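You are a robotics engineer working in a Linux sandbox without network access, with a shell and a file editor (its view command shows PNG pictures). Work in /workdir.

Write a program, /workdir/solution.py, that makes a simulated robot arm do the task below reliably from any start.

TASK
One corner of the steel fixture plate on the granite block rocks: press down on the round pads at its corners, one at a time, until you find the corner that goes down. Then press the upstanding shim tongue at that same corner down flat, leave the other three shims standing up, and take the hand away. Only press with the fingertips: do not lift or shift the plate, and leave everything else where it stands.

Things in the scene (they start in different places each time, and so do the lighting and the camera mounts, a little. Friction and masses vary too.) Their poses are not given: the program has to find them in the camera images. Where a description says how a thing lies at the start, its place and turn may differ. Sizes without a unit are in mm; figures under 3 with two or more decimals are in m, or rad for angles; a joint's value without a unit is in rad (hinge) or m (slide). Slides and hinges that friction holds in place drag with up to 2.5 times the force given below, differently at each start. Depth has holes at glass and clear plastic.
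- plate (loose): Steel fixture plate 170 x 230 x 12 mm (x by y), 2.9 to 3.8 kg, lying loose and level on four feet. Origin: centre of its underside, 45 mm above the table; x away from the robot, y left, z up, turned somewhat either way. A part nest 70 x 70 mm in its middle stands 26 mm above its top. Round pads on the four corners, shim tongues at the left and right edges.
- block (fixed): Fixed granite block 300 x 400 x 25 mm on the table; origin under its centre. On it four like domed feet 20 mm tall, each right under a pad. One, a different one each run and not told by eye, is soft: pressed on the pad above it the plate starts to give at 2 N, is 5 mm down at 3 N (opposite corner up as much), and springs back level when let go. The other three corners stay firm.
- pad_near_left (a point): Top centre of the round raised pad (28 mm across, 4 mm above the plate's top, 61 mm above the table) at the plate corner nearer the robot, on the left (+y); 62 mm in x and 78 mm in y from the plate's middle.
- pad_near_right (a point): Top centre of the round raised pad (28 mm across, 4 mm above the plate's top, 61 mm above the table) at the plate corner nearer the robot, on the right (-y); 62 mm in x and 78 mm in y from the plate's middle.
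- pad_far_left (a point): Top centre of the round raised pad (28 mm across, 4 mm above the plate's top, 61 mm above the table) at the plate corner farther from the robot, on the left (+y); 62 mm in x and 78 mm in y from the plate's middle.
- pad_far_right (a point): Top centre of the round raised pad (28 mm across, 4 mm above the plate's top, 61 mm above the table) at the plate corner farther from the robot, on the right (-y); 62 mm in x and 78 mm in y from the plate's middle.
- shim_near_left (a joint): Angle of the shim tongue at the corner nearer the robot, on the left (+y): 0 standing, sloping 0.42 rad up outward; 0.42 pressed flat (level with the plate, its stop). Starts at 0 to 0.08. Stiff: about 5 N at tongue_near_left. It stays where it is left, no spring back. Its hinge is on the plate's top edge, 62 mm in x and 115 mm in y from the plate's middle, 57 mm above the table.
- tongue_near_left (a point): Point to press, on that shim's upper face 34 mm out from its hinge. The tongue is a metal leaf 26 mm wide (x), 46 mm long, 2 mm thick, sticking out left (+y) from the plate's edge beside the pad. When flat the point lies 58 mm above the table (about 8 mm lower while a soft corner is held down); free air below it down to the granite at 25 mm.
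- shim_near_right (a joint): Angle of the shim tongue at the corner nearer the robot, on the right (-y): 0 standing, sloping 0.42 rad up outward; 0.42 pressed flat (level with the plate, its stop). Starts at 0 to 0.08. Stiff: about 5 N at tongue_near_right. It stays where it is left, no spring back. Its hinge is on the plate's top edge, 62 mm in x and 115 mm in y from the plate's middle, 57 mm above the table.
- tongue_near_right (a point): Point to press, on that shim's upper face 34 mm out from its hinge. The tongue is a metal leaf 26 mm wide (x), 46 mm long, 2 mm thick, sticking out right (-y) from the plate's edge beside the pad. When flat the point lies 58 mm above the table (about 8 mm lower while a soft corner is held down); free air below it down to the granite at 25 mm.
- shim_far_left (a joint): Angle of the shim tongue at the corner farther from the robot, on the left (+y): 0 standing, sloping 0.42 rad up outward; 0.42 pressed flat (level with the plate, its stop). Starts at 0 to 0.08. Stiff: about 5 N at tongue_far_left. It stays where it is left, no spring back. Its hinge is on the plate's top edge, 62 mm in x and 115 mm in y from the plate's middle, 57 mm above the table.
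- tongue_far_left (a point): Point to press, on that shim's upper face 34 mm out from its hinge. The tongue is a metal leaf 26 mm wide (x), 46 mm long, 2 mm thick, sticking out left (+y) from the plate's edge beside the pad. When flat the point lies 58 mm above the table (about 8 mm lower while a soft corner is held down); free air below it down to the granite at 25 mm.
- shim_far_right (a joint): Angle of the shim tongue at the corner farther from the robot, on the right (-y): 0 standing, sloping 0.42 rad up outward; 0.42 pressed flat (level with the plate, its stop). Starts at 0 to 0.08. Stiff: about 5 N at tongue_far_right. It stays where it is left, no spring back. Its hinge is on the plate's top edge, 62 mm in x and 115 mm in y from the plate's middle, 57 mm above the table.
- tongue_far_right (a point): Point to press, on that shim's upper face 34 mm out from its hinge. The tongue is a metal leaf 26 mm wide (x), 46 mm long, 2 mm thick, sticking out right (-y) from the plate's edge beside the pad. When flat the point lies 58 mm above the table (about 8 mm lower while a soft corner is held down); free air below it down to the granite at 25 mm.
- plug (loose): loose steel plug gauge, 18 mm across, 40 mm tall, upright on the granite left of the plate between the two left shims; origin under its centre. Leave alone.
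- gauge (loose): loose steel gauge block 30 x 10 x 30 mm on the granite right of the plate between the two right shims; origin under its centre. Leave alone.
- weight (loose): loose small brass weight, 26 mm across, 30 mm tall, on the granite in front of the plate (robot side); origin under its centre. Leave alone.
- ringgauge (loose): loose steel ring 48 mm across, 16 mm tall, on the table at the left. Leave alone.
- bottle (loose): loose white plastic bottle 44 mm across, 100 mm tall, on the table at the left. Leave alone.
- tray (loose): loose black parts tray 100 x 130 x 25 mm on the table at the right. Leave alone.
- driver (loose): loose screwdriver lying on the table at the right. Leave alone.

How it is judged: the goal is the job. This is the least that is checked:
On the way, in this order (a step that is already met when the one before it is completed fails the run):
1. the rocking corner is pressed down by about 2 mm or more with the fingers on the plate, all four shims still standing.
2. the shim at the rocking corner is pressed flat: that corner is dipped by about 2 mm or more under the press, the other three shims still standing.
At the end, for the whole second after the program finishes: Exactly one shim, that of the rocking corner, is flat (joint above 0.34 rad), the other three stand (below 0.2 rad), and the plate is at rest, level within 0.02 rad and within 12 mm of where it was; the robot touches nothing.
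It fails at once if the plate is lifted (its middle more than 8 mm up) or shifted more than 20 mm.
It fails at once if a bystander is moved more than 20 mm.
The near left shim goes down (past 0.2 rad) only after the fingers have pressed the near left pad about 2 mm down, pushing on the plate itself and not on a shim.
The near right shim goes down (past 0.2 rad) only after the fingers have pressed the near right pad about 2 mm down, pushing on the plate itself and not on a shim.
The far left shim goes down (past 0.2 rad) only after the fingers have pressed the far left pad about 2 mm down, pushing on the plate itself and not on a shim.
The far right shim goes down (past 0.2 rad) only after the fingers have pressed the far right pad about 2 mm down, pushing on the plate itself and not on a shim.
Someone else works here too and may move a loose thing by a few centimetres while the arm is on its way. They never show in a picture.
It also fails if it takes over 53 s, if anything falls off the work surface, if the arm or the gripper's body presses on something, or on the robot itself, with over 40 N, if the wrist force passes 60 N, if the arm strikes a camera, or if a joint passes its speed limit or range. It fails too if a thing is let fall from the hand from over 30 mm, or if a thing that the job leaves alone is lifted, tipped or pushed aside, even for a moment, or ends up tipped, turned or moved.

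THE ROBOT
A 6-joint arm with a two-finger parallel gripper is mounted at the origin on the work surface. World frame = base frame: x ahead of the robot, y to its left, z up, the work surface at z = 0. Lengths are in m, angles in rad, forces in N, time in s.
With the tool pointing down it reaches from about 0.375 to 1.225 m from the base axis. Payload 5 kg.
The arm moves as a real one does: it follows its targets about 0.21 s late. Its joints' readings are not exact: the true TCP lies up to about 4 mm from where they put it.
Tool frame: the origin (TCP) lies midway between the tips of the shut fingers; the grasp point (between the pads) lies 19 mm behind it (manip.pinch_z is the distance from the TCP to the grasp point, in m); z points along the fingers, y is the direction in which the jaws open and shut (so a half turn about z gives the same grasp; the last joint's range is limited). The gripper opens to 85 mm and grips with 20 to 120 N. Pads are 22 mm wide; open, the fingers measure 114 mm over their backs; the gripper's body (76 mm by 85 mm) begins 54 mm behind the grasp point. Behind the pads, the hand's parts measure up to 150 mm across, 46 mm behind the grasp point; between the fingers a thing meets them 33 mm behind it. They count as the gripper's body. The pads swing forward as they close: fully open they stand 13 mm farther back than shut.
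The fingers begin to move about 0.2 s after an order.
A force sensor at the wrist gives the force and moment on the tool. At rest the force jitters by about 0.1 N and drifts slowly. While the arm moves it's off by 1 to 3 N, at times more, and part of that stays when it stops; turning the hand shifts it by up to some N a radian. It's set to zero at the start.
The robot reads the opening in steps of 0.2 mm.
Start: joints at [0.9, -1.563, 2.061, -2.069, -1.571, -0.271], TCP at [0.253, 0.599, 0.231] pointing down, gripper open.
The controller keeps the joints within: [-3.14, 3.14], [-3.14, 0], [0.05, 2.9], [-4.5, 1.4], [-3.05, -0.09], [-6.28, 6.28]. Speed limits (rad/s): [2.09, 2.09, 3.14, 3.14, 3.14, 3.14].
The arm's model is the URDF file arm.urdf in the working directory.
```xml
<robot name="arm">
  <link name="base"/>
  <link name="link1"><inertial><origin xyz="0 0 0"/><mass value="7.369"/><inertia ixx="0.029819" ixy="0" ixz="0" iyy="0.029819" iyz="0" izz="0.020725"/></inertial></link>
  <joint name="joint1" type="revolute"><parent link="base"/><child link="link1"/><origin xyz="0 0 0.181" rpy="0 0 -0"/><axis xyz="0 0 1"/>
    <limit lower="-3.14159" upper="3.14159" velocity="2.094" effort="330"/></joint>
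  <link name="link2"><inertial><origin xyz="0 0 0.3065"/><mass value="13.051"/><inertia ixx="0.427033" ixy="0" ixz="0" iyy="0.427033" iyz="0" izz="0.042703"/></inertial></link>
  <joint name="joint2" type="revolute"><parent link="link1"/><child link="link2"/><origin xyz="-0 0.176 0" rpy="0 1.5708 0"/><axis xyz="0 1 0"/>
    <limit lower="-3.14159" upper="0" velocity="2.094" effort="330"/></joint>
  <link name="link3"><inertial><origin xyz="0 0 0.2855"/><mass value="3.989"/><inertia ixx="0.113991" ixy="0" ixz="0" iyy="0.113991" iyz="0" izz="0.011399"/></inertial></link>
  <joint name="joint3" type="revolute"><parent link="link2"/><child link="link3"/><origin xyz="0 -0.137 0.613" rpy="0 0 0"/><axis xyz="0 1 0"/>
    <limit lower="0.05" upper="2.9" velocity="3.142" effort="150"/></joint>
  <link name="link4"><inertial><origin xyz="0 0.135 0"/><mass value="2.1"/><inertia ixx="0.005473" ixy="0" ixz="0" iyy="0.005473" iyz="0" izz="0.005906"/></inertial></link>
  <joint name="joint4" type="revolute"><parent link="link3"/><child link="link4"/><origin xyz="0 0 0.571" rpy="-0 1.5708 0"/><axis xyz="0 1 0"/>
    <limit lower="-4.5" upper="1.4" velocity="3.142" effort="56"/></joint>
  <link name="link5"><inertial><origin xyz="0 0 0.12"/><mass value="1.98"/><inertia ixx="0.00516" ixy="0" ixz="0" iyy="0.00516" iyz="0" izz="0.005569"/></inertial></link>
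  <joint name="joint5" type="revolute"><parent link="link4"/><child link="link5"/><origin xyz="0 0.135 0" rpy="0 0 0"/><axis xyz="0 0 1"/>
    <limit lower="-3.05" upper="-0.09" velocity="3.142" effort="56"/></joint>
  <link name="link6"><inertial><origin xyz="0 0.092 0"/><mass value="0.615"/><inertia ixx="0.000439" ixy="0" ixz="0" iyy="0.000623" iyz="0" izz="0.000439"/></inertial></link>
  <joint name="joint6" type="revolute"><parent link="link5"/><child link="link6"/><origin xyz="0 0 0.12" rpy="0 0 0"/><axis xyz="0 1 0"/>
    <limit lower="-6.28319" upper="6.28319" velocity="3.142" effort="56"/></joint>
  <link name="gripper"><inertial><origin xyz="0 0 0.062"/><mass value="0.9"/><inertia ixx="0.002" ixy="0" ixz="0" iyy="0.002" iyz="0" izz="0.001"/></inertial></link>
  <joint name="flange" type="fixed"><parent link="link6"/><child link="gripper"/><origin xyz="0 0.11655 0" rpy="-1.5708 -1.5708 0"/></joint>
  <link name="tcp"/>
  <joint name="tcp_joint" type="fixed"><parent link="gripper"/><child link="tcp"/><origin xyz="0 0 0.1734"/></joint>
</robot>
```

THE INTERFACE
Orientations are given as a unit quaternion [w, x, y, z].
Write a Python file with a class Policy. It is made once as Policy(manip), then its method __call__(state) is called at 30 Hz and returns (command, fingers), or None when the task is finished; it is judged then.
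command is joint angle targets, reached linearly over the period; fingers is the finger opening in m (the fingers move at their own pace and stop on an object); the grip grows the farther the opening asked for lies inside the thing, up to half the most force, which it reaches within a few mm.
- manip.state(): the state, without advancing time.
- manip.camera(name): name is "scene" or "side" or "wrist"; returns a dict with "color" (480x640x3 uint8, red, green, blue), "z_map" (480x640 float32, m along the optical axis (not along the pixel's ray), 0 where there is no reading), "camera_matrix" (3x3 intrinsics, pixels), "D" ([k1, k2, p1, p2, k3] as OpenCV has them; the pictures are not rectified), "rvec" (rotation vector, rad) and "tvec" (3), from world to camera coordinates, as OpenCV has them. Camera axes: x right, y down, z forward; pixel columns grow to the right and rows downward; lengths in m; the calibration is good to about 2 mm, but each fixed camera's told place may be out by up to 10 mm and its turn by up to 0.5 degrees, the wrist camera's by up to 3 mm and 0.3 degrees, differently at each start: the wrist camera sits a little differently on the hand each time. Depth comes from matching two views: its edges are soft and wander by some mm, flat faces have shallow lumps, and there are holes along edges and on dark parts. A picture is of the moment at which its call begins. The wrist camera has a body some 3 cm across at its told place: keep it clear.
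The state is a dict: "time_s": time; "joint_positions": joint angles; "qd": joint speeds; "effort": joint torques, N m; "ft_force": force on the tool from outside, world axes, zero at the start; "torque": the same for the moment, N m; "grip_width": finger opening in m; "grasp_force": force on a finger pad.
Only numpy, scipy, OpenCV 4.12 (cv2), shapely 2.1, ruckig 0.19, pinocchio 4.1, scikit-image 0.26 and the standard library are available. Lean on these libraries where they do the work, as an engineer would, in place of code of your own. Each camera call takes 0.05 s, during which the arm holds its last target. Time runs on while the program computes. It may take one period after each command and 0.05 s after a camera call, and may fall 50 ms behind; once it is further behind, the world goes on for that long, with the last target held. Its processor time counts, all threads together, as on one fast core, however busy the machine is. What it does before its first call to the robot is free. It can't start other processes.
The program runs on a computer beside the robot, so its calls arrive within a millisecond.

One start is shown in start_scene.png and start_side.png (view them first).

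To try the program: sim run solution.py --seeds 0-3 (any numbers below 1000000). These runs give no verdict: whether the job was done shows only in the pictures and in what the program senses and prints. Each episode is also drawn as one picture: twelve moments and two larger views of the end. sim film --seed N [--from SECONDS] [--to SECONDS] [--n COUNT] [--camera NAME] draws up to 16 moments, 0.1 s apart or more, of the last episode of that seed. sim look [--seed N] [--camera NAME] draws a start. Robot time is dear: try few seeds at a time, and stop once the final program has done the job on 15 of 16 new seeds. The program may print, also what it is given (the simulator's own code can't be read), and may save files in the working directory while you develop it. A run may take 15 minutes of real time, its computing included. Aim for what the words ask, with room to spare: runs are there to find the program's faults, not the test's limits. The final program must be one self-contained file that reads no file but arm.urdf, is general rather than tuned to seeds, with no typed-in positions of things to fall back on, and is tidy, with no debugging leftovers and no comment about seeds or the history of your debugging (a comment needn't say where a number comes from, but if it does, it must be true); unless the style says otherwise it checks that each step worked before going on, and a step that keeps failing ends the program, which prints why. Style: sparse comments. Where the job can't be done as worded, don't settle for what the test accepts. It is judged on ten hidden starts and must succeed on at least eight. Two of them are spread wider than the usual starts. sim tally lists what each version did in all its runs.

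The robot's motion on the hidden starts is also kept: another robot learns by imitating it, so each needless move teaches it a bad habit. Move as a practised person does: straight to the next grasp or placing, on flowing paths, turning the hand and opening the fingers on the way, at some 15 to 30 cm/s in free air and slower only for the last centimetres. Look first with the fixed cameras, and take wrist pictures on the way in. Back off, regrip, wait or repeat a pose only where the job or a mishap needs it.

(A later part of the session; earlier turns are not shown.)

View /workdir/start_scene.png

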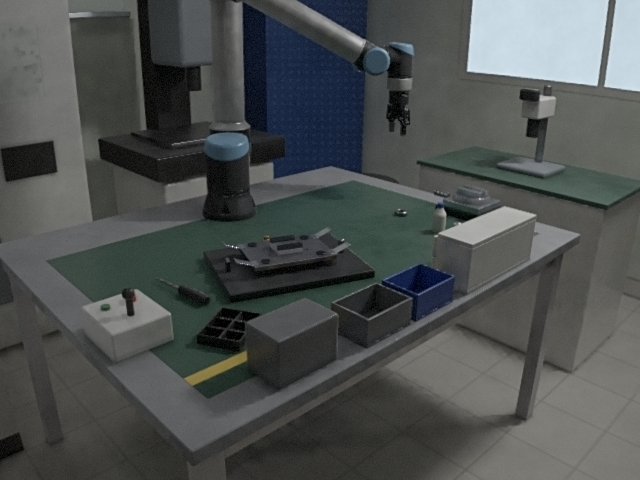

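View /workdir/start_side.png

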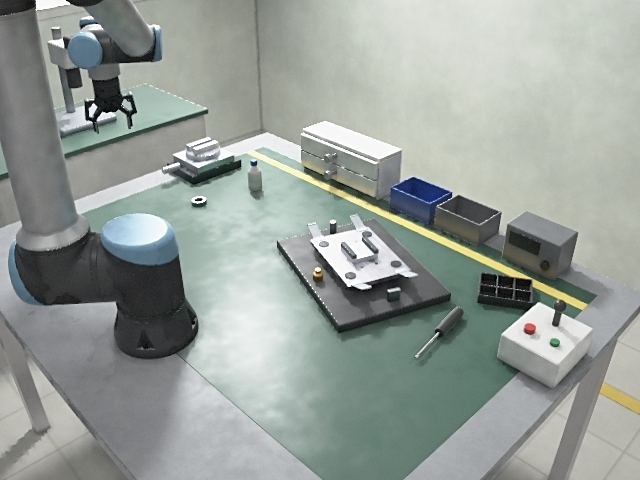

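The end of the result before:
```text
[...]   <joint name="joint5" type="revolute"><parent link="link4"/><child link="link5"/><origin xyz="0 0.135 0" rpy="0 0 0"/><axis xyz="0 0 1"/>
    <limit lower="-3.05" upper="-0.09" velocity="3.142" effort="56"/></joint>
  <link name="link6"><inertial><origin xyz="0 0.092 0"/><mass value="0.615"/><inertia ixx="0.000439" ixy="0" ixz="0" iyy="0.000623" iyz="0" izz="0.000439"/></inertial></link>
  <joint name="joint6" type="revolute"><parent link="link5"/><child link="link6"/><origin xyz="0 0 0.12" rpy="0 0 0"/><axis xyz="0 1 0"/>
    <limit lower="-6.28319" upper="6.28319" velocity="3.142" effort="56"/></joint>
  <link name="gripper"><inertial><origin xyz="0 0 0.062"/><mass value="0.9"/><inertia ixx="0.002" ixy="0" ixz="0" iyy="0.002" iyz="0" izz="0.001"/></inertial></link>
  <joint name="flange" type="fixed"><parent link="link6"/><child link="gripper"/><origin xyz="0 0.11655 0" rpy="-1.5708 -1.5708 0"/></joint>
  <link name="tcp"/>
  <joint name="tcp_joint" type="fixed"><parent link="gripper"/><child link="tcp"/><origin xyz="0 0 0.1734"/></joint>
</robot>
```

```bash
cd /workdir; mkdir -p dev; cat > dev/grab.py <<'E'
import numpy as np, pickle, cv2, time, os
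import pinocchio as pin
class Policy:
    def __init__(s,m):
        s.m=m
        md=pin.buildModelFromUrdf('arm.urdf'); d=md.createData()
        st=m.state(); print(st, [a for a in dir(m) if not a.startswith('_')])
        pin.framesForwardKinematics(md,d,np.array(st['joint_positions'])); T=d.oMf[md.getFrameId('tcp')].homogeneous
        print(T.round(3))
        c={n:m.camera(n) for n in ('scene','side','wrist')}
        for n,v in c.items():
            R=cv2.Rodrigues(np.array(v['rvec']))[0]; C=np.eye(4); C[:3,:3]=R.T; C[:3,3]=-R.T@np.ravel(v['tvec'])
            print(n,C.round(3),v['camera_matrix'],v['D'],sep='\n')
        print((np.linalg.inv(T)@C).round(4))
        pickle.dump(c,open('dev/g%d.pkl'%int(abs(c['scene']['tvec'][0])*1e6),'wb'))
    def __call__(s,st): return None
E
sim run dev/grab.py --seeds 0-1; ls dev pics; sim look --seed 0 --camera wrist
```

```text
seed 0: ran (1.45 s)
  peaks (forces smoothed over 0.04 s; joint_speed as a share of its limit): {'wrist_N': 0.05, 'joint_speed': 0.0}
  printed:
    {'time_s': 0.0, 'joint_positions': array([ 0.89999813, -1.56330084,  2.06120358, -2.06879931, -1.5707998 ,
           -0.27100476]), 'qd': array([ 0.00171006, -0.00113908, -0.00366161, -0.00207011, -0.00320789,
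           -0.00021697]), 'effort': array([ 3.40426327e-03, -4.19711235e+01, -4.15149677e+01, -4.12855441e+00,
            3.82714711e-05,  1.48024915e-03]), 'ft_force': array([0., 0., 0.]), 'torque': array([-5.93361646e-05, -8.34878792e-04,  5.05026864e-04]), 'grasp_force': 0.0, 'grip_width': 0.085461} ['Unreachable', 'camera', 'pinch_z', 'state']
    [[ 0.389  0.921  0.     0.253]
     [ 0.921 -0.389  0.     0.599]
     [ 0.     0.    -1.     0.231]
     [ 0.     0.     0.     1.   ]]
    scene
    [[ 0.691  0.262 -0.674  1.594]
     [ 0.723 -0.246  0.646 -1.106]
     [ 0.003 -0.933 -0.359  0.663]
     [ 0.     0.     0.     1.   ]]
    [[576.36242791   0.         320.24945234]
     [  0.         576.36242791 238.58349951]
     [  0.           0.           1.        ]]
    [-0.12321532  0.          0.          0.          0.        ]
    side
    [[ 0.719 -0.352  0.599 -0.469]
     [-0.695 -0.37   0.616 -1.064]
     [ 0.005 -0.86  -0.511  0.892]
     [ 0.     0.     0.     1.   ]]
    [[626.91633376   0.         329.39672579]
     [  0.         626.91633376 240.2352447 ]
     [  0.           0.           1.        ]]
    [-0.14674487  0.          0.          0.          0.        ]
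    wrist
    [[ 0.921 -0.369 -0.124  0.268]
     [-0.389 -0.871 -0.298  0.681]
     [ 0.002  0.323 -0.946  0.374]
     [ 0.     0.     0.     1.   ]]
    [[471.5001393    0.         325.9569913 ]
     [  0.         471.5001393  242.65264018]
     [  0.           0.           1.        ]]
    [-0.09651288  0.          0.          0.          0.        ]
    [[-2.000e-04 -9.464e-01 -3.231e-01  8.180e-02]
     [ 1.000e+00 -7.000e-04  1.400e-03 -1.850e-02]
     [-1.600e-03 -3.231e-01  9.464e-01 -1.422e-01]
     [ 0.000e+00  0.000e+00  0.000e+00  1.000e+00]]
seed 1: ran (1.45 s)
  peaks (forces smoothed over 0.04 s; joint_speed as a share of its limit): {'wrist_N': 0.05, 'joint_speed': 0.0}
  printed:
    {'time_s': 0.0, 'joint_positions': array([ 0.90000042, -1.56329874,  2.06120038, -2.06880159, -1.57079915,
           -0.2709987 ]), 'qd': array([-0.00077541,  0.000613  , -0.00313151, -0.00072383,  0.0037084 ,
            0.00291912]), 'effort': array([ 4.20307010e-03, -4.19759539e+01, -4.15131445e+01, -4.12800737e+00,
            4.10881327e-03,  3.43710740e-03]), 'ft_force': array([0., 0., 0.]), 'torque': array([0.00967672, 0.00645077, 0.00364629]), 'grasp_force': 0.0, 'grip_width': 0.085461} ['Unreachable', 'camera', 'pinch_z', 'state']
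    [[ 0.389  0.921  0.     0.253]
     [ 0.921 -0.389  0.     0.599]
     [ 0.     0.    -1.     0.231]
     [ 0.     0.     0.     1.   ]]
    scene
    [[ 0.696  0.252 -0.673  1.599]
     [ 0.718 -0.23   0.657 -1.126]
     [ 0.011 -0.94  -0.341  0.621]
     [ 0.     0.     0.     1.   ]]
    [[576.36242791   0.         320.24945234]
     [  0.         576.36242791 238.58349951]
     [  0.           0.           1.        ]]
    [-0.12321532  0.          0.          0.          0.        ]
    side
    [[ 0.704 -0.383  0.598 -0.469]
     [-0.71  -0.352  0.61  -1.05 ]
     [-0.023 -0.854 -0.519  0.907]
     [ 0.     0.     0.     1.   ]]
    [[626.91633376   0.         329.39672579]
     [  0.         626.91633376 240.2352447 ]
     [  0.           0.           1.        ]]
    [-0.14674487  0.          0.          0.          0.        ]
    wrist
    [[ 0.921 -0.369 -0.124  0.268]
     [-0.389 -0.871 -0.298  0.681]
     [ 0.002  0.323 -0.946  0.374]
     [ 0.     0.     0.     1.   ]]
    [[471.5001393    0.         325.9569913 ]
     [  0.         471.5001393  242.65264018]
     [  0.           0.           1.        ]]
    [-0.09651288  0.          0.          0.          0.        ]
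    [[-2.000e-04 -9.464e-01 -3.231e-01  8.180e-02]
     [ 1.000e+00 -7.000e-04  1.400e-03 -1.850e-02]
     [-1.600e-03 -3.231e-01  9.464e-01 -1.422e-01]
     [ 0.000e+00  0.000e+00  0.000e+00  1.000e+00]]
2 run
dev:
g303418.pkl
g309422.pkl
grab.py

pics:
picture: /workdir/pics/look_1.png
```

```bash
cd /workdir; cat > dev/hm.py <<'E'
import numpy as np, cv2, pickle, glob,sys
def cloud(c):
    v,u=np.mgrid[:480,:640]
    n=cv2.undistortPoints(np.c_[u.ravel(),v.ravel()].astype('f4')[:,None],c['camera_matrix'],np.array(c['D']))[:,0]
    z=c['z_map'].ravel(); P=np.c_[n*z[:,None],z]
    R=cv2.Rodrigues(np.array(c['rvec']))[0]
    return ((P-np.ravel(c['tvec']))@R)[z>0], c['color'].reshape(-1,3)[z>0]
def hm(c,x0=.3,y0=-.35,n=350,r=.002):
    P,C=cloud(c); o=np.argsort(P[:,2]); P=P[o];C=C[o]
    i=((P[:,0]-x0)/r).astype(int); j=((P[:,1]-y0)/r).astype(int); k=(i>=0)&(i<n)&(j>=0)&(j<n)&(P[:,2]<.12)
    H=np.zeros((n,n,3),'u1'); I=H.copy()
    H[i[k],j[k]]=cv2.applyColorMap(np.clip((P[k,2]+.01)/.1*255,0,255).astype('u1')[:,None],cv2.COLORMAP_TURBO)[:,0]; I[i[k],j[k]]=C[k][:,::-1]
    return np.hstack([H,I])
if __name__=='__main__':
    cv2.imwrite('dev/a.png',np.vstack([np.hstack([hm(pickle.load(open(f,'rb'))[n]) for n in('scene','side')]) for f in sorted(glob.glob('dev/g*.pkl'))]))
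E
python3 dev/hm.py
```

View /workdir/dev/a.png

View /workdir/pics/look_1.png

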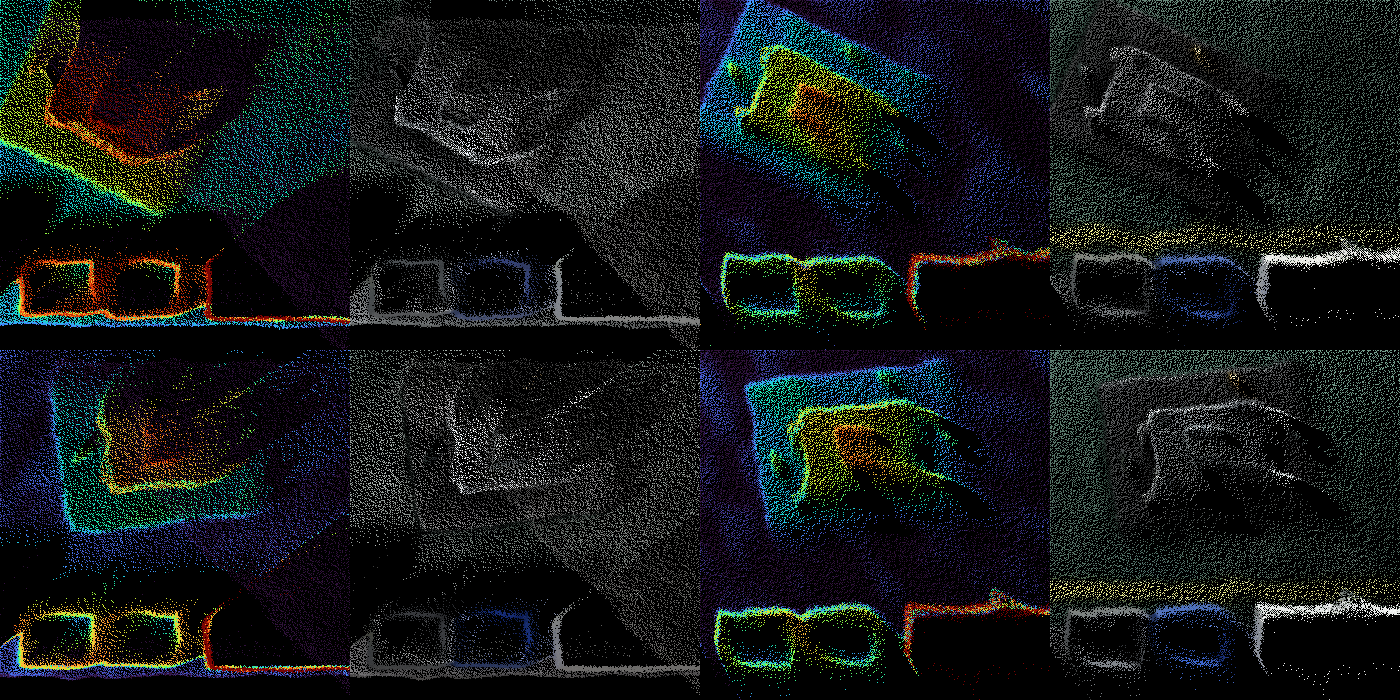

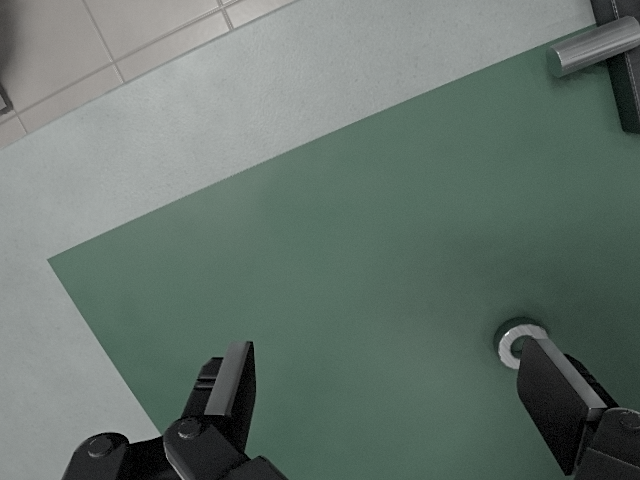

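```bash
cd /workdir; sed -i '/print/d; s/^        c={n/        st=m.state()\n        c={n/; /framesForward/d' dev/grab.py; sim run dev/grab.py --seeds 2-7 | tail -1; cat > dev/or.py <<'E'
import numpy as np, cv2, pickle, glob,sys
def ortho(c,z=.059,x0=.3,y0=-.4,n=(240,320),r=.0025):
    i,j=np.mgrid[:n[0],:n[1]]
    P=np.stack([x0+i*r,y0+j*r,i*0+z],-1).reshape(-1,3)
    uv=cv2.projectPoints(P,np.array(c['rvec']),np.array(c['tvec']),c['camera_matrix'],np.array(c['D']))[0].reshape(*n,2).astype('f4')
    return cv2.remap(c['color'][...,::-1],uv,None,cv2.INTER_CUBIC)
L=[np.hstack([ortho(pickle.load(open(f,'rb'))[n]) for n in('scene','side')]) for f in sorted(glob.glob('dev/g*.pkl'))]
cv2.imwrite('dev/a.png',np.hstack([np.vstack(L[:4]),np.vstack(L[4:8])]))
E
python3 dev/or.py
```

View /workdir/dev/a.png

```text
6 run
```

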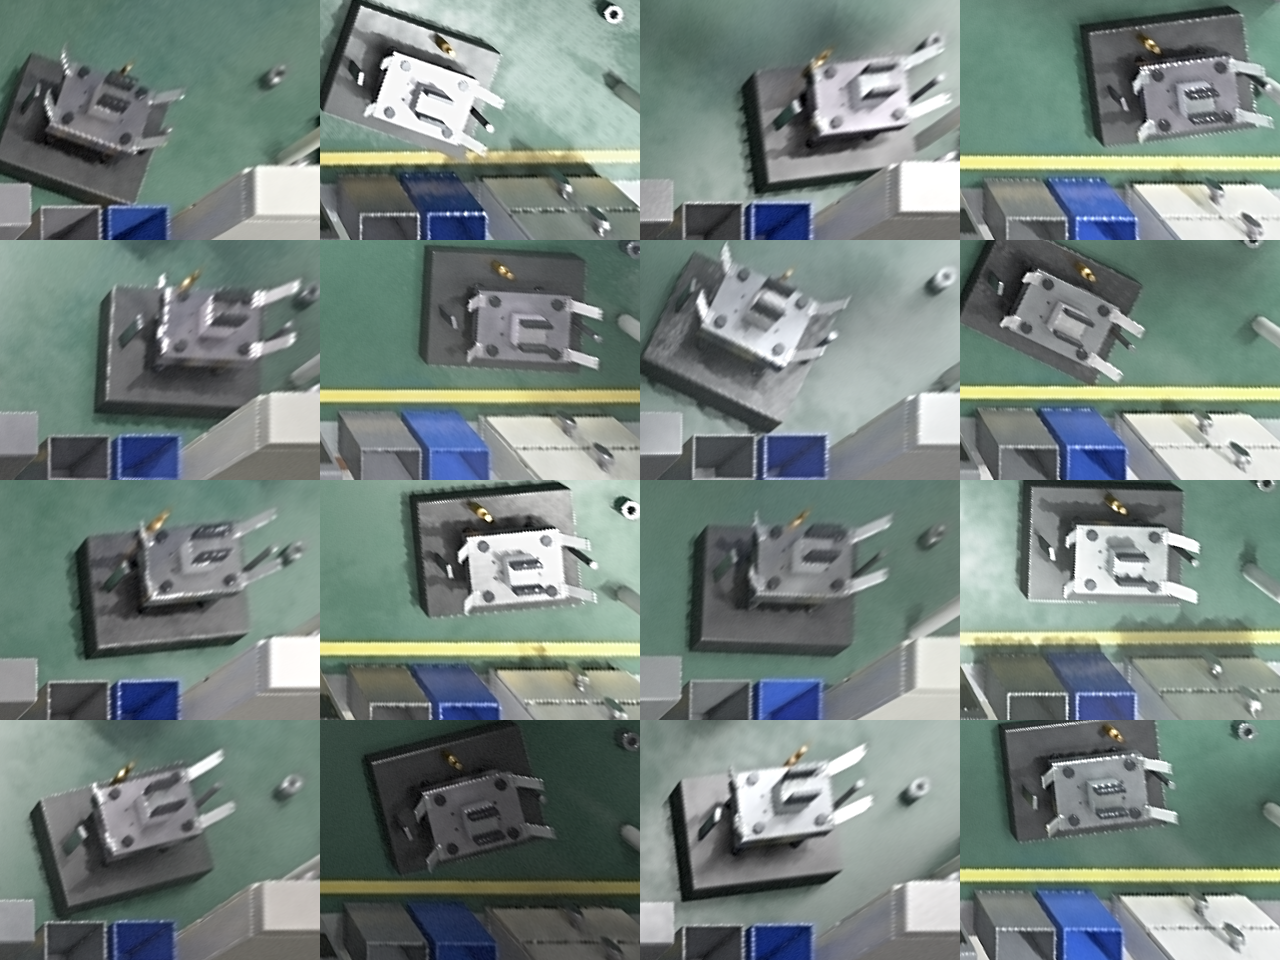

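```bash
cd /workdir; cat > dev/v0.py <<'E'
import cv2, pickle, time
import numpy as np
import pinocchio as pin
from ruckig import InputParameter, Ruckig, Trajectory, Synchronization
cv2.setNumThreads(1)
DT=1/30
PAD_Z=.061; PAD_R=.014
PADS=np.array([[-.062,.078],[.062,.078],[.062,-.078],[-.062,-.078]])
def rot2(a): return np.array([[np.cos(a),-np.sin(a)],[np.sin(a),np.cos(a)]])
def disc_map(c,lo,shape,res):
    i,j=np.mgrid[:shape[0],:shape[1]]
    R=cv2.Rodrigues(np.array(c['rvec'],float))[0]
    H=np.c_[R[:,0]*res,R[:,1]*res,R@[*lo,PAD_Z]+np.ravel(c['tvec'])]
    u,v=cv2.initUndistortRectifyMap(c['camera_matrix'],np.array(c['D']),np.linalg.inv(H),np.eye(3),shape,cv2.CV_32FC1)
    top=cv2.remap(cv2.cvtColor(c['color'],cv2.COLOR_RGB2GRAY),u,v,cv2.INTER_LINEAR)
    top=np.log(top.astype('f4')+10)
    n=int(.021/res); r=np.hypot(*np.mgrid[-n:n+1,-n:n+1])*res
    w=(r<=.021).astype('f4'); w/=w.sum()
    k=np.clip((r-PAD_R)/(2*res),-.5,.5); k-=(k*w).sum(); k/=np.sqrt((k*k*w).sum())
    f=lambda a,k:cv2.filter2D(a,-1,k.astype('f4'))
    return f(top,k*w)/np.sqrt(np.maximum(f(top*top,w)-f(top,w)**2,0)+.03**2)
def coarse(c):
    res=.003; lo=np.array([.2,-.55]); S=disc_map(c,lo,(250,366),res)
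    S=cv2.dilate(S,np.ones((2,2))); m=36; best=[]
    for a in np.arange(-1.57,1.57,.03):
        o=np.rint(PADS@rot2(a).T/res).astype(int)
        T=[S[m+y:S.shape[0]-m+y,m+x:S.shape[1]-m+x] for x,y in o]
        _,s,_,p=cv2.minMaxLoc(sum(T)/4); best.append((s,*(lo+(np.array(p)+m)*res),a))
    best=np.array(best); b=best[best[:,0].argmax()]
    return b, best[abs(best[:,3]-b[3])>.2,0].max()
class Axis:
    def __init__(s,p,v,a,j):
        s.i=InputParameter(len(p)); s.o=Ruckig(len(p)); s.t=Trajectory(len(p)); s.i.current_position=p; s.i.target_position=p
        s.i.max_velocity=v;s.i.max_acceleration=a;s.i.max_jerk=j; s.i.synchronization=Synchronization.Phase; s.left=0;s.p=np.array(p)
    def go(s,p,v=None):
        s.i.target_position=list(p); s.left=9
        if v: s.i.max_velocity=v
    def step(s):
        s.o.calculate(s.i,s.t); s.left=s.t.duration-DT
        s.i.current_position,s.i.current_velocity,s.i.current_acceleration=s.t.at_time(min(DT,s.t.duration)); s.p=np.array(s.i.current_position)
class Policy:
    def __init__(s,m):
        s.m=m; s.md=pin.buildModelFromUrdf('arm.urdf'); s.d=s.md.createData(); s.f=s.md.getFrameId('tcp')
        s.st=m.state(); s.q=np.array(s.st['joint_positions']); T=s.fk(s.q)
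        s.xy=Axis([*T.translation[:2],np.arctan2(T.rotation[1,0],T.rotation[0,0])],[.25,.25,1],[.8,.8,3],[5,5,20]); s.z=Axis([T.translation[2]],[.2],[.8],[6])
        s.g=s.run(); s.log=[]; s.pics=[]
    def fk(s,q):
        pin.framesForwardKinematics(s.md,s.d,q); return s.d.oMf[s.f].copy()
    def __call__(s,st):
        s.st=st; s.p=s.fk(np.array(st['joint_positions'])).translation
        try: next(s.g)
        except StopIteration:
            pickle.dump((np.array(s.log),s.pics),open('dev/v%d.pkl'%int(abs(s.pics[0]['tvec'][0])*1e6),'wb')); return None
        s.xy.step(); s.z.step()
        G=pin.SE3(pin.rpy.rpyToMatrix(np.pi,0,s.xy.p[2]),np.r_[s.xy.p[:2],s.z.p])
        for _ in range(3):
            e=pin.log6(s.fk(s.q).actInv(G)).vector; s.q=s.q+np.linalg.solve(pin.computeFrameJacobian(s.md,s.d,s.q,s.f),e)
        s.log.append(np.r_[st['time_s'],G.translation,s.p,st['ft_force'],st['torque'],st['grip_width']])
        return s.q,0.0
    def pic(s,n='wrist'):
        c=s.m.camera(n); c['t']=s.st['time_s']; c['p']=s.p; c['n']=n; s.pics.append(c); return c
    def wait(s,n=0):
        while s.xy.left>0 or s.z.left>0: yield
        for _ in range(n): yield
    def run(s):
        b,_=coarse(s.pic('side')); print(b,coarse(s.pic('scene')))
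        P=b[1:3]+PADS@rot2(b[3]).T
        s.xy.go([*P[0],b[3]+np.pi/2])
        for t in(1.2,.8,.4):
            while s.xy.left>t: yield
            s.pic(); yield
            s.z.go([.12],[.12])
        yield from s.wait(12); s.pic()
        for p in P:
            s.xy.go([*p,b[3]+np.pi/2]); s.z.go([.073],[.2]); yield from s.wait(3)
            f0=s.st['ft_force'][2]; s.z.go([.048],[.008])
            while s.st['ft_force'][2]-f0<7 and s.z.left>0: yield
            s.z.go([s.p[2]-.0003],[.05]); yield from s.wait(15); s.pic(); s.pic('side')
            s.z.go([.08],[.2]); yield from s.wait()
if __name__=='__main__':
    import glob
    for f in sorted(glob.glob('dev/g*.pkl')):
        c=pickle.load(open(f,'rb')); t=time.time()
        print([(np.round(coarse(c[n])[0],3),round(coarse(c[n])[1],2)) for n in('side','scene')],(time.time()-t)/4)
E
python3 dev/v0.py && sim run dev/v0.py --seeds 0-1
```

```text
[(array([ 0.809,  0.545, -0.136, -0.34 ]), np.float64(0.57)), (array([ 0.845,  0.569, -0.142, -0.34 ]), np.float64(0.62))] 0.05016714334487915
[(array([ 0.877,  0.518,  0.11 , -0.07 ]), np.float64(0.62)), (array([ 0.779,  0.512,  0.128, -0.04 ]), np.float64(0.57))] 0.05080676078796387
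[(array([0.895, 0.521, 0.089, 0.08 ]), np.float64(0.59)), (array([0.667, 0.503, 0.083, 0.05 ]), np.float64(0.56))] 0.058252692222595215
[(array([ 0.917,  0.539, -0.01 ,  0.23 ]), np.float64(0.63)), (array([ 0.845,  0.53 , -0.025,  0.26 ]), np.float64(0.58))] 0.05681347846984863
[(array([0.851, 0.542, 0.179, 0.14 ]), np.float64(0.57)), (array([0.775, 0.542, 0.152, 0.14 ]), np.float64(0.54))] 0.04335510730743408
[(array([ 0.892,  0.497, -0.142, -0.46 ]), np.float64(0.6)), (array([ 0.794,  0.488, -0.103, -0.46 ]), np.float64(0.6))] 0.045217812061309814
[(array([ 0.893,  0.5  ,  0.005, -0.04 ]), np.float64(0.59)), (array([ 0.759,  0.503,  0.011, -0.04 ]), np.float64(0.58))] 0.047126591205596924
[(array([ 0.865,  0.482, -0.049,  0.11 ]), np.float64(0.61)), (array([ 0.752,  0.506, -0.04 ,  0.14 ]), np.float64(0.59))] 0.04881870746612549
seed 0: stopped at 14.07 s: the program stopped with an error, or used up its computing time (14.07 s)
  peaks (forces smoothed over 0.04 s; joint_speed as a share of its limit): {'wrist_N': 25.83, 'joint_speed': 0.3}
  printed:
    Traceback (most recent call last):
      File "/workdir/dev/v0.py", line 54, in __call__
        s.xy.step(); s.z.step()
        ~~~~~~~~~^^
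      File "/workdir/dev/v0.py", line 39, in step
        s.o.calculate(s.i,s.t); s.left=s.t.duration-DT
        ~~~~~~~~~~~~~^^^^^^^^^
    ruckig.RuckigError: 
    [ruckig] error in step 2 in dof: 0 for t sync: 0.000000 input: 
    inp.synchronization = Synchronization.Phase
    inp.current_position = [0.5179273025032725, -0.2394168774388532, 1.110796326794897]
    inp.current_velocity = [2.582746408900274e-14, 3.296176773820772e-18, 1.084202172422396e-19]
    inp.current_acceleration = [-2.874453232386856e-11, 4.510281037539698e-17, 0]
    inp.target_position = [0.5179273025032721, -0.2394168774388532, 1.110796326794897]
    inp.target_velocity = [0, 0, 0]
    inp.target_acceleration = [0, 0, 0]
    inp.max_velocity = [0.25, 0.25, 1]
    inp.max_acceleration = [0.8, 0.8, 3]
    inp.max_jerk = [5, 5, 20]
    inp.max_position = [inf, inf, inf]
    inp.min_position = [-inf, -inf, -inf]
    
    [ 0.89118636  0.497      -0.142      -0.46      ] (array([ 0.79362297,  0.488     , -0.103     , -0.46      ]), np.float64(0.5964847803115845))
seed 1: ran (24.6 s)
  peaks (forces smoothed over 0.04 s; joint_speed as a share of its limit): {'wrist_N': 26.18, 'joint_speed': 0.32}
  printed:
    [ 0.86848396  0.482      -0.049       0.11      ] (array([ 0.75280559,  0.506     , -0.04      ,  0.14      ]), np.float64(0.5745779275894165))
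seed 0 drawn, picture: /workdir/pics/film_10_0.png
seed 1 drawn, picture: /workdir/pics/film_10_1.png
2 run
```

```bash
cd /workdir; ls dev; python3 -c "import matplotlib" ; cat > dev/pl.py <<'E'
import pickle,glob,numpy as np,cv2
L,P=pickle.load(open(glob.glob('dev/v*.pkl')[0],'rb'))
W=[c for c in P if c['n']=='wrist']
print([(round(c['t'],2),c['p'].round(3)) for c in W])
cv2.imwrite('dev/a.png',cv2.resize(np.vstack([np.hstack([c['color'][...,::-1] for c in W[i:i+4]]) for i in(0,4)]+[np.hstack([cv2.applyColorMap(np.clip((c['z_map']-.1)*1500,0,255).astype('u1'),cv2.COLORMAP_TURBO) for c in W[4:8]])]),None,fx=.7,fy=.7,interpolation=cv2.INTER_AREA))
import matplotlib; matplotlib.use('Agg'); import matplotlib.pyplot as p
f,a=p.subplots(4,figsize=(18,12),sharex=True)
a[0].plot(L[:,0],L[:,[3,6]]*1e3);a[0].set_ylim(45,85);a[1].plot(L[:,0],L[:,7:10]);a[2].plot(L[:,0],L[:,7:10]);a[2].set_ylim(-4,8);a[3].plot(L[:,0],L[:,10:13])
for x in a:x.grid()
p.tight_layout();p.savefig('dev/b.png')
E
python3 dev/pl.py
```

View /workdir/dev/a.png

```text
a.png
g292388.pkl
g293508.pkl
g297105.pkl
g302726.pkl
g303335.pkl
g303418.pkl
g306743.pkl
g309422.pkl
grab.py
hm.py
or.py
v0.py
v394131.pkl
[(1.7, array([0.332, 0.309, 0.232])), (2.15, array([0.358, 0.208, 0.224])), (2.6, array([0.383, 0.109, 0.181])), (3.52, array([0.412, 0.022, 0.12 ])), (7.2, array([0.412, 0.022, 0.058])), (12.1, array([0.535, 0.035, 0.055])), (17.8, array([ 0.553, -0.12 ,  0.05 ])), (22.67, array([ 0.429, -0.134,  0.056]))]
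Traceback (most recent call last):
  File "<string>", line 1, in <module>
    import matplotlib
ModuleNotFoundError: No module named 'matplotlib'
Traceback (most recent call last):
  File "/workdir/dev/pl.py", line 6, in <module>
    import matplotlib; matplotlib.use('Agg'); import matplotlib.pyplot as p
    ^^^^^^^^^^^^^^^^^
ModuleNotFoundError: No module named 'matplotlib'
```

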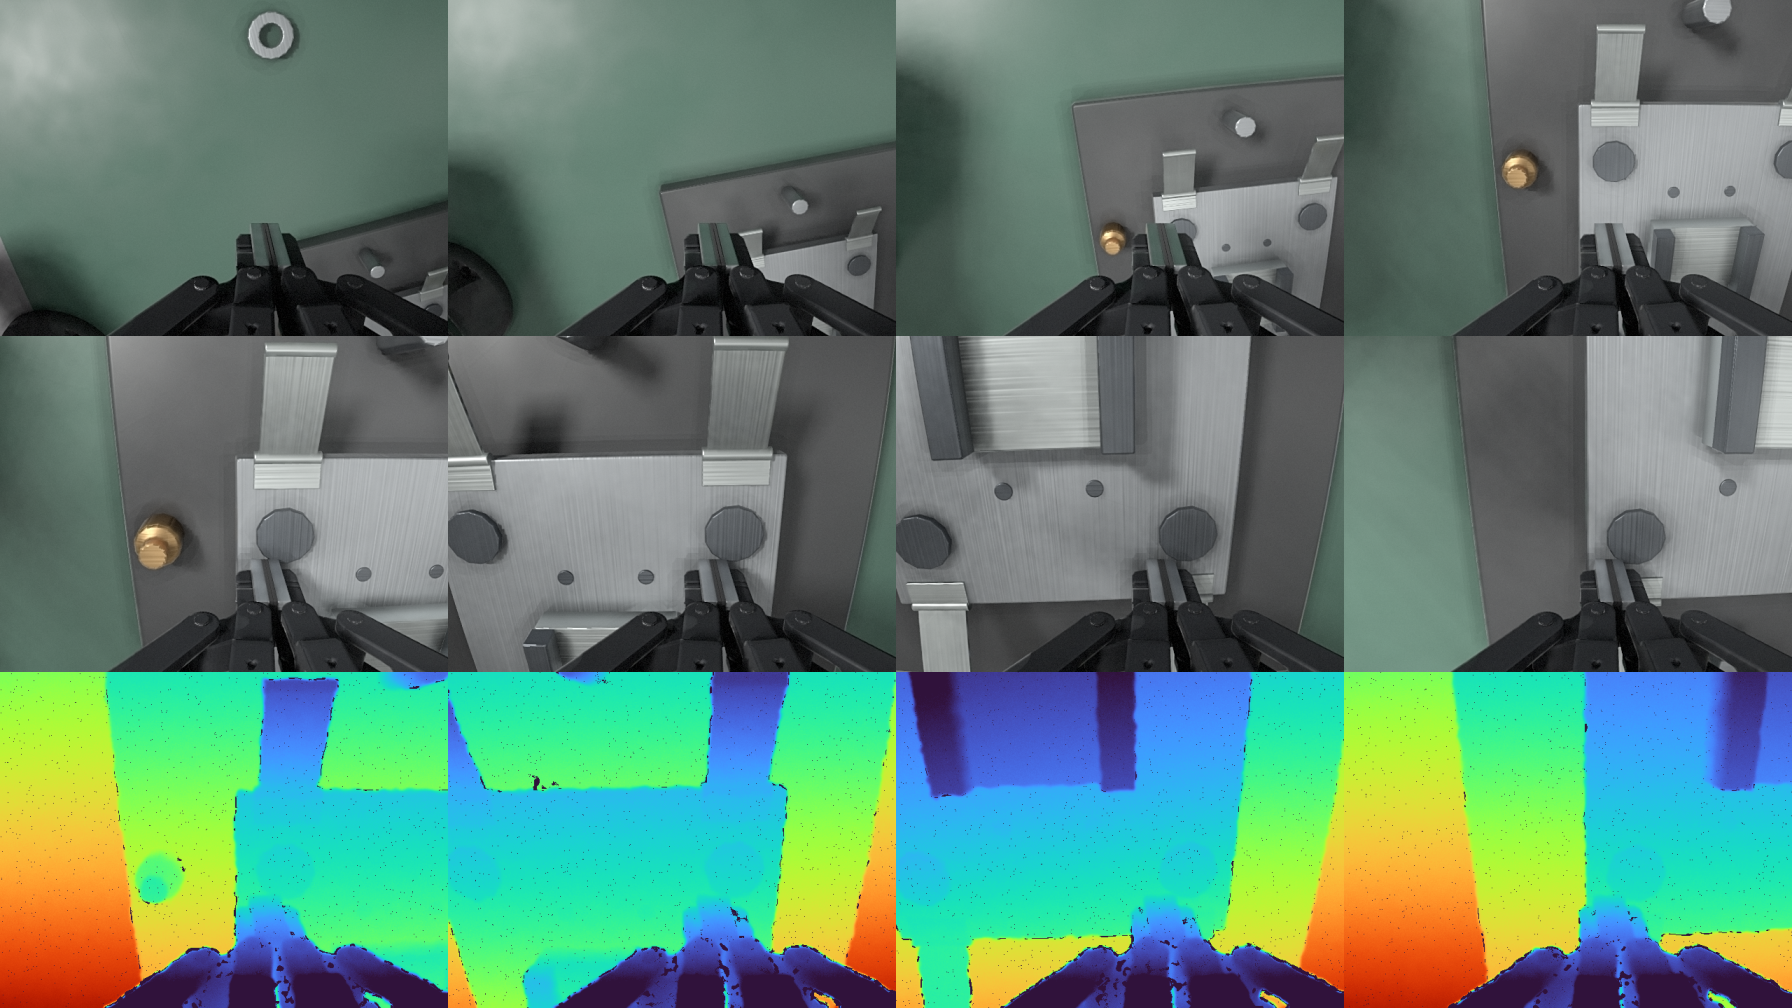

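```bash
cd /workdir; cat > dev/plot.py <<'E'
import numpy as np,cv2
def panel(t,Y,lo,hi,step,w=1800,h=300):
    I=np.full((h,w,3),255,'u1'); X=lambda x:(x-t[0])/(t[-1]-t[0])*(w-50)+45; V=lambda y:h-5-(y-lo)/(hi-lo)*(h-10)
    for y in np.arange(lo,hi+1e-9,step):
        cv2.line(I,(45,int(V(y))),(w,int(V(y))),(220,)*3); cv2.putText(I,'%g'%round(y,3),(2,int(V(y))+4),0,.4,(0,0,0))
    for x in range(int(t[0])+1,int(t[-1])+1):
        cv2.line(I,(int(X(x)),0),(int(X(x)),h),(220,)*3); cv2.putText(I,str(x),(int(X(x)),h-8),0,.4,(0,0,0))
    for y,c in zip(Y.T,[(0,0,220),(0,160,0),(220,0,0)]): cv2.polylines(I,[np.c_[X(t),V(y)].astype('i4')],False,c,1,cv2.LINE_AA)
    return I
E
cat > dev/pl.py <<'E'
import pickle,glob,numpy as np,cv2
from plot import panel
from hm import cloud
np.set_printoptions(suppress=True,linewidth=200,precision=2)
L,P=pickle.load(open(glob.glob('dev/v*.pkl')[0],'rb')); t=L[:,0]
cv2.imwrite('dev/b.png',np.vstack([panel(t,L[:,[3,6]]*1e3,45,85,5),panel(t,L[:,7:10],-5,30,5),panel(t,L[:,7:10],-4,6,1),panel(t,L[:,10:13],-.5,.5,.1)]))
for a,b in((6,7.2),(15.8,17.8)): k=(t>a)&(t<b); print(np.c_[t,L[:,[3,6]]*1e3,L[:,7:10]][k])
for c in P:
    if c['n']=='wrist':
        Q,_=cloud(c); o=[]
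        for z in(0,.025,.057):
            q=Q[(abs(Q[:,2]-z)<.009)]
            if len(q)<3000: continue
            for th in(.005,.003,.0015,.001,.001):
                A=np.c_[q[:,:2]-c['p'][:2],np.ones(len(q))]; w=np.linalg.lstsq(A,q[:,2],rcond=None)[0]; r=A@w-q[:,2]; q=q[abs(r)<th]
            o.append((w*1e3,round(r.std()*1e3,2),len(q)))
        print(round(c['t'],1),*o)
E
python3 dev/pl.py
```

View /workdir/dev/b.png

```text
[[ 6.03 59.43 61.33  0.21  0.41  0.39]
 [ 6.07 59.16 61.07  0.53  0.56  0.32]
 [ 6.1  58.89 60.8   0.32  0.81  0.21]
 [ 6.13 58.63 60.53  0.45  0.87  0.01]
 [ 6.17 58.36 60.27  0.24  0.54  0.04]
 [ 6.2  58.09 60.    0.04  0.92  0.16]
 [ 6.23 57.83 59.73  0.18  0.96  0.03]
 [ 6.27 57.56 59.47 -0.01  0.85  0.76]
 [ 6.3  57.29 59.22 -0.01  0.88  1.44]
 [ 6.33 57.03 58.99 -0.43  1.1   2.55]
 [ 6.37 56.76 58.76 -0.71  0.98  3.72]
 [ 6.4  56.49 58.53 -1.03  1.32  5.56]
 [ 6.43 56.26 58.31 -1.21  1.72  7.06]
 [ 6.47 56.26 58.09 -1.78  1.67  8.5 ]
 [ 6.5  56.61 57.88 -2.18  1.66 10.46]
 [ 6.53 57.15 57.66 -2.85  2.16 12.41]
 [ 6.57 57.68 57.48 -3.44  2.65 14.18]
 [ 6.6  57.96 57.35 -3.86  2.72 15.28]
 [ 6.63 58.01 57.31 -3.99  2.72 15.45]
 [ 6.67 58.01 57.36 -3.97  2.53 14.84]
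 [ 6.7  58.01 57.48 -3.79  2.16 13.37]
 [ 6.73 58.01 57.62 -3.35  2.06 11.89]
 [ 6.77 58.01 57.76 -2.82  1.92 10.73]
 [ 6.8  58.01 57.88 -2.52  2.02  9.44]
 [ 6.83 58.01 57.97 -2.21  1.92  8.79]
 [ 6.87 58.01 58.05 -1.8   1.89  8.42]
 [ 6.9  58.01 58.11 -1.67  1.7   7.99]
 [ 6.93 58.01 58.15 -1.59  1.75  7.71]
 [ 6.97 58.01 58.18 -1.36  1.67  7.75]
 [ 7.   58.01 58.2  -1.25  1.63  7.47]
 [ 7.03 58.01 58.22 -1.11  1.58  7.32]
 [ 7.07 58.01 58.23 -1.14  1.56  7.22]
 [ 7.1  58.01 58.24 -1.14  1.47  7.16]
 [ 7.13 58.01 58.24 -1.17  1.54  7.27]
 [ 7.17 58.01 58.24 -1.13  1.43  7.09]]
[[15.83 57.83 59.73  0.26  0.66 -0.11]
 [15.87 57.56 59.46  0.1   0.45 -0.03]
 [15.9  57.29 59.2   0.19  0.69 -0.31]
 [15.93 57.03 58.93  0.16  0.79  0.15]
 [15.97 56.76 58.67  0.14  0.61  0.18]
 [16.   56.49 58.4   0.25  0.32  0.13]
 [16.03 56.23 58.13 -0.17  0.42  0.17]
 [16.07 55.96 57.87  0.02  0.43 -0.  ]
 [16.1  55.69 57.6   0.19  0.27  0.23]
 [16.13 55.43 57.33  0.12  0.37  0.01]
 [16.17 55.16 57.07  0.34  0.71  0.26]
 [16.2  54.89 56.8   0.03  0.58  0.21]
 [16.23 54.63 56.53  0.27  0.66  0.22]
 [16.27 54.36 56.27  0.23  0.94  0.21]
 [16.3  54.09 56.    0.33  0.92  0.4 ]
 [16.33 53.83 55.75  0.44  0.67  0.83]
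 [16.37 53.56 55.49  0.23  0.5   1.07]
 [16.4  53.29 55.23  0.09 -0.24  0.42]
 [16.43 53.03 54.97  0.07 -0.34  1.09]
 [16.47 52.76 54.72 -0.35 -0.12  2.24]
 [16.5  52.49 54.48 -0.31 -0.16  2.13]
 [16.53 52.23 54.23 -0.2   0.01  2.05]
 [16.57 51.96 53.98 -0.2  -0.23  2.06]
 [16.6  51.69 53.72  0.06 -0.18  2.21]
 [16.63 51.43 53.47  0.2  -0.14  2.3 ]
 [16.67 51.16 53.22  0.14 -0.4   2.5 ]
 [16.7  50.89 52.96  0.15 -0.41  2.58]
 [16.73 50.63 52.71  0.37 -0.38  2.69]
 [16.77 50.36 52.46  0.46 -0.62  2.64]
 [16.8  50.09 52.2   0.53 -0.69  2.66]
 [16.83 49.83 51.94  0.63 -0.57  2.45]
 [16.87 49.56 51.69  0.9  -0.53  2.62]
 [16.9  49.29 51.43  1.   -0.71  2.69]
 [16.93 49.03 51.17  0.96 -0.67  2.98]
 [16.97 48.76 50.92  0.82 -0.98  3.19]
 [17.   48.49 50.66  0.88 -0.8   3.2 ]
 [17.03 48.23 50.41  1.21 -0.99  3.23]
 [17.07 48.03 50.16  0.21 -0.58  6.13]
 [17.1  48.07 49.97 -1.55  0.62 10.21]
 [17.13 48.45 49.78 -3.67  1.71 14.86]
 [17.17 48.97 49.61 -5.1   2.83 19.05]
 [17.2  49.44 49.48 -6.18  3.79 22.15]
 [17.23 49.64 49.41 -7.21  4.23 24.2 ]
 [17.27 49.67 49.42 -4.86  4.08 22.65]
 [17.3  49.67 49.54 -3.21  3.75 19.01]
 [17.33 49.67 49.65 -1.83  2.95 15.46]
 [17.37 49.67 49.77 -0.25  2.21 12.57]
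 [17.4  49.67 49.87  0.58  1.7  10.6 ]
 [17.43 49.67 49.94  1.18  1.42  9.08]
 [17.47 49.67 50.    1.82  1.15  7.91]
 [17.5  49.67 50.05  2.2   0.93  6.99]
 [17.53 49.67 50.08  2.44  0.77  6.48]
 [17.57 49.67 50.1   2.48  0.68  6.16]
 [17.6  49.67 50.12  2.73  0.59  5.89]
 [17.63 49.67 50.13  2.76  0.64  5.6 ]
 [17.67 49.67 50.14  2.77  0.58  5.44]
 [17.7  49.67 50.14  2.88  0.65  5.29]
 [17.73 49.67 50.15  2.87  0.59  5.33]
 [17.77 49.67 50.15  2.83  0.49  5.22]]
1.7 (array([-4.92, -3.25, -1.33]), np.float64(0.52), 182225) (array([-4.33, -8.47, 22.03]), np.float64(0.52), 9727)
2.1 (array([-5.3, -1.8, -1.2]), np.float64(0.52), 158241) (array([-5.05, -2.17, 23.13]), np.float64(0.52), 23833) (array([-3.97, 12.24, 57.09]), np.float64(0.52), 6032)
2.6 (array([-5.35, -0.25, -1.1 ]), np.float64(0.52), 133797) (array([-5.03, -1.57, 23.24]), np.float64(0.51), 42255) (array([-7.56,  7.17, 55.94]), np.float64(0.51), 18527)
3.5 (array([-3.93,  0.85, -0.79]), np.float64(0.5), 83399) (array([-4.34,  0.62, 23.46]), np.float64(0.5), 64627) (array([-8.24,  3.23, 55.54]), np.float64(0.5), 42698)
7.2 (array([-4.36,  0.99, -0.84]), np.float64(0.49), 71764) (array([-4.53,  0.46, 23.5 ]), np.float64(0.5), 78901) (array([-12.46,   5.22,  55.65]), np.float64(0.5), 42708)
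12.1 (array([-12.55,  -1.39,  -0.23]), np.float64(0.48), 11806) (array([-5.14,  0.23, 23.18]), np.float64(0.49), 94314) (array([-6.69,  3.75, 54.99]), np.float64(0.49), 77739)
17.8 (array([-15.99,  -0.59,   0.16]), np.float64(0.48), 8473) (array([-4.87,  1.66, 23.09]), np.float64(0.49), 56756) (array([-47.38,  26.31,  49.81]), np.float64(0.49), 98364)
22.7 (array([-2.85,  2.61, -0.84]), np.float64(0.49), 73506) (array([-4.03,  2.47, 23.37]), np.float64(0.49), 62545) (array([-6.89,  3.73, 55.1 ]), np.float64(0.49), 68424)
```

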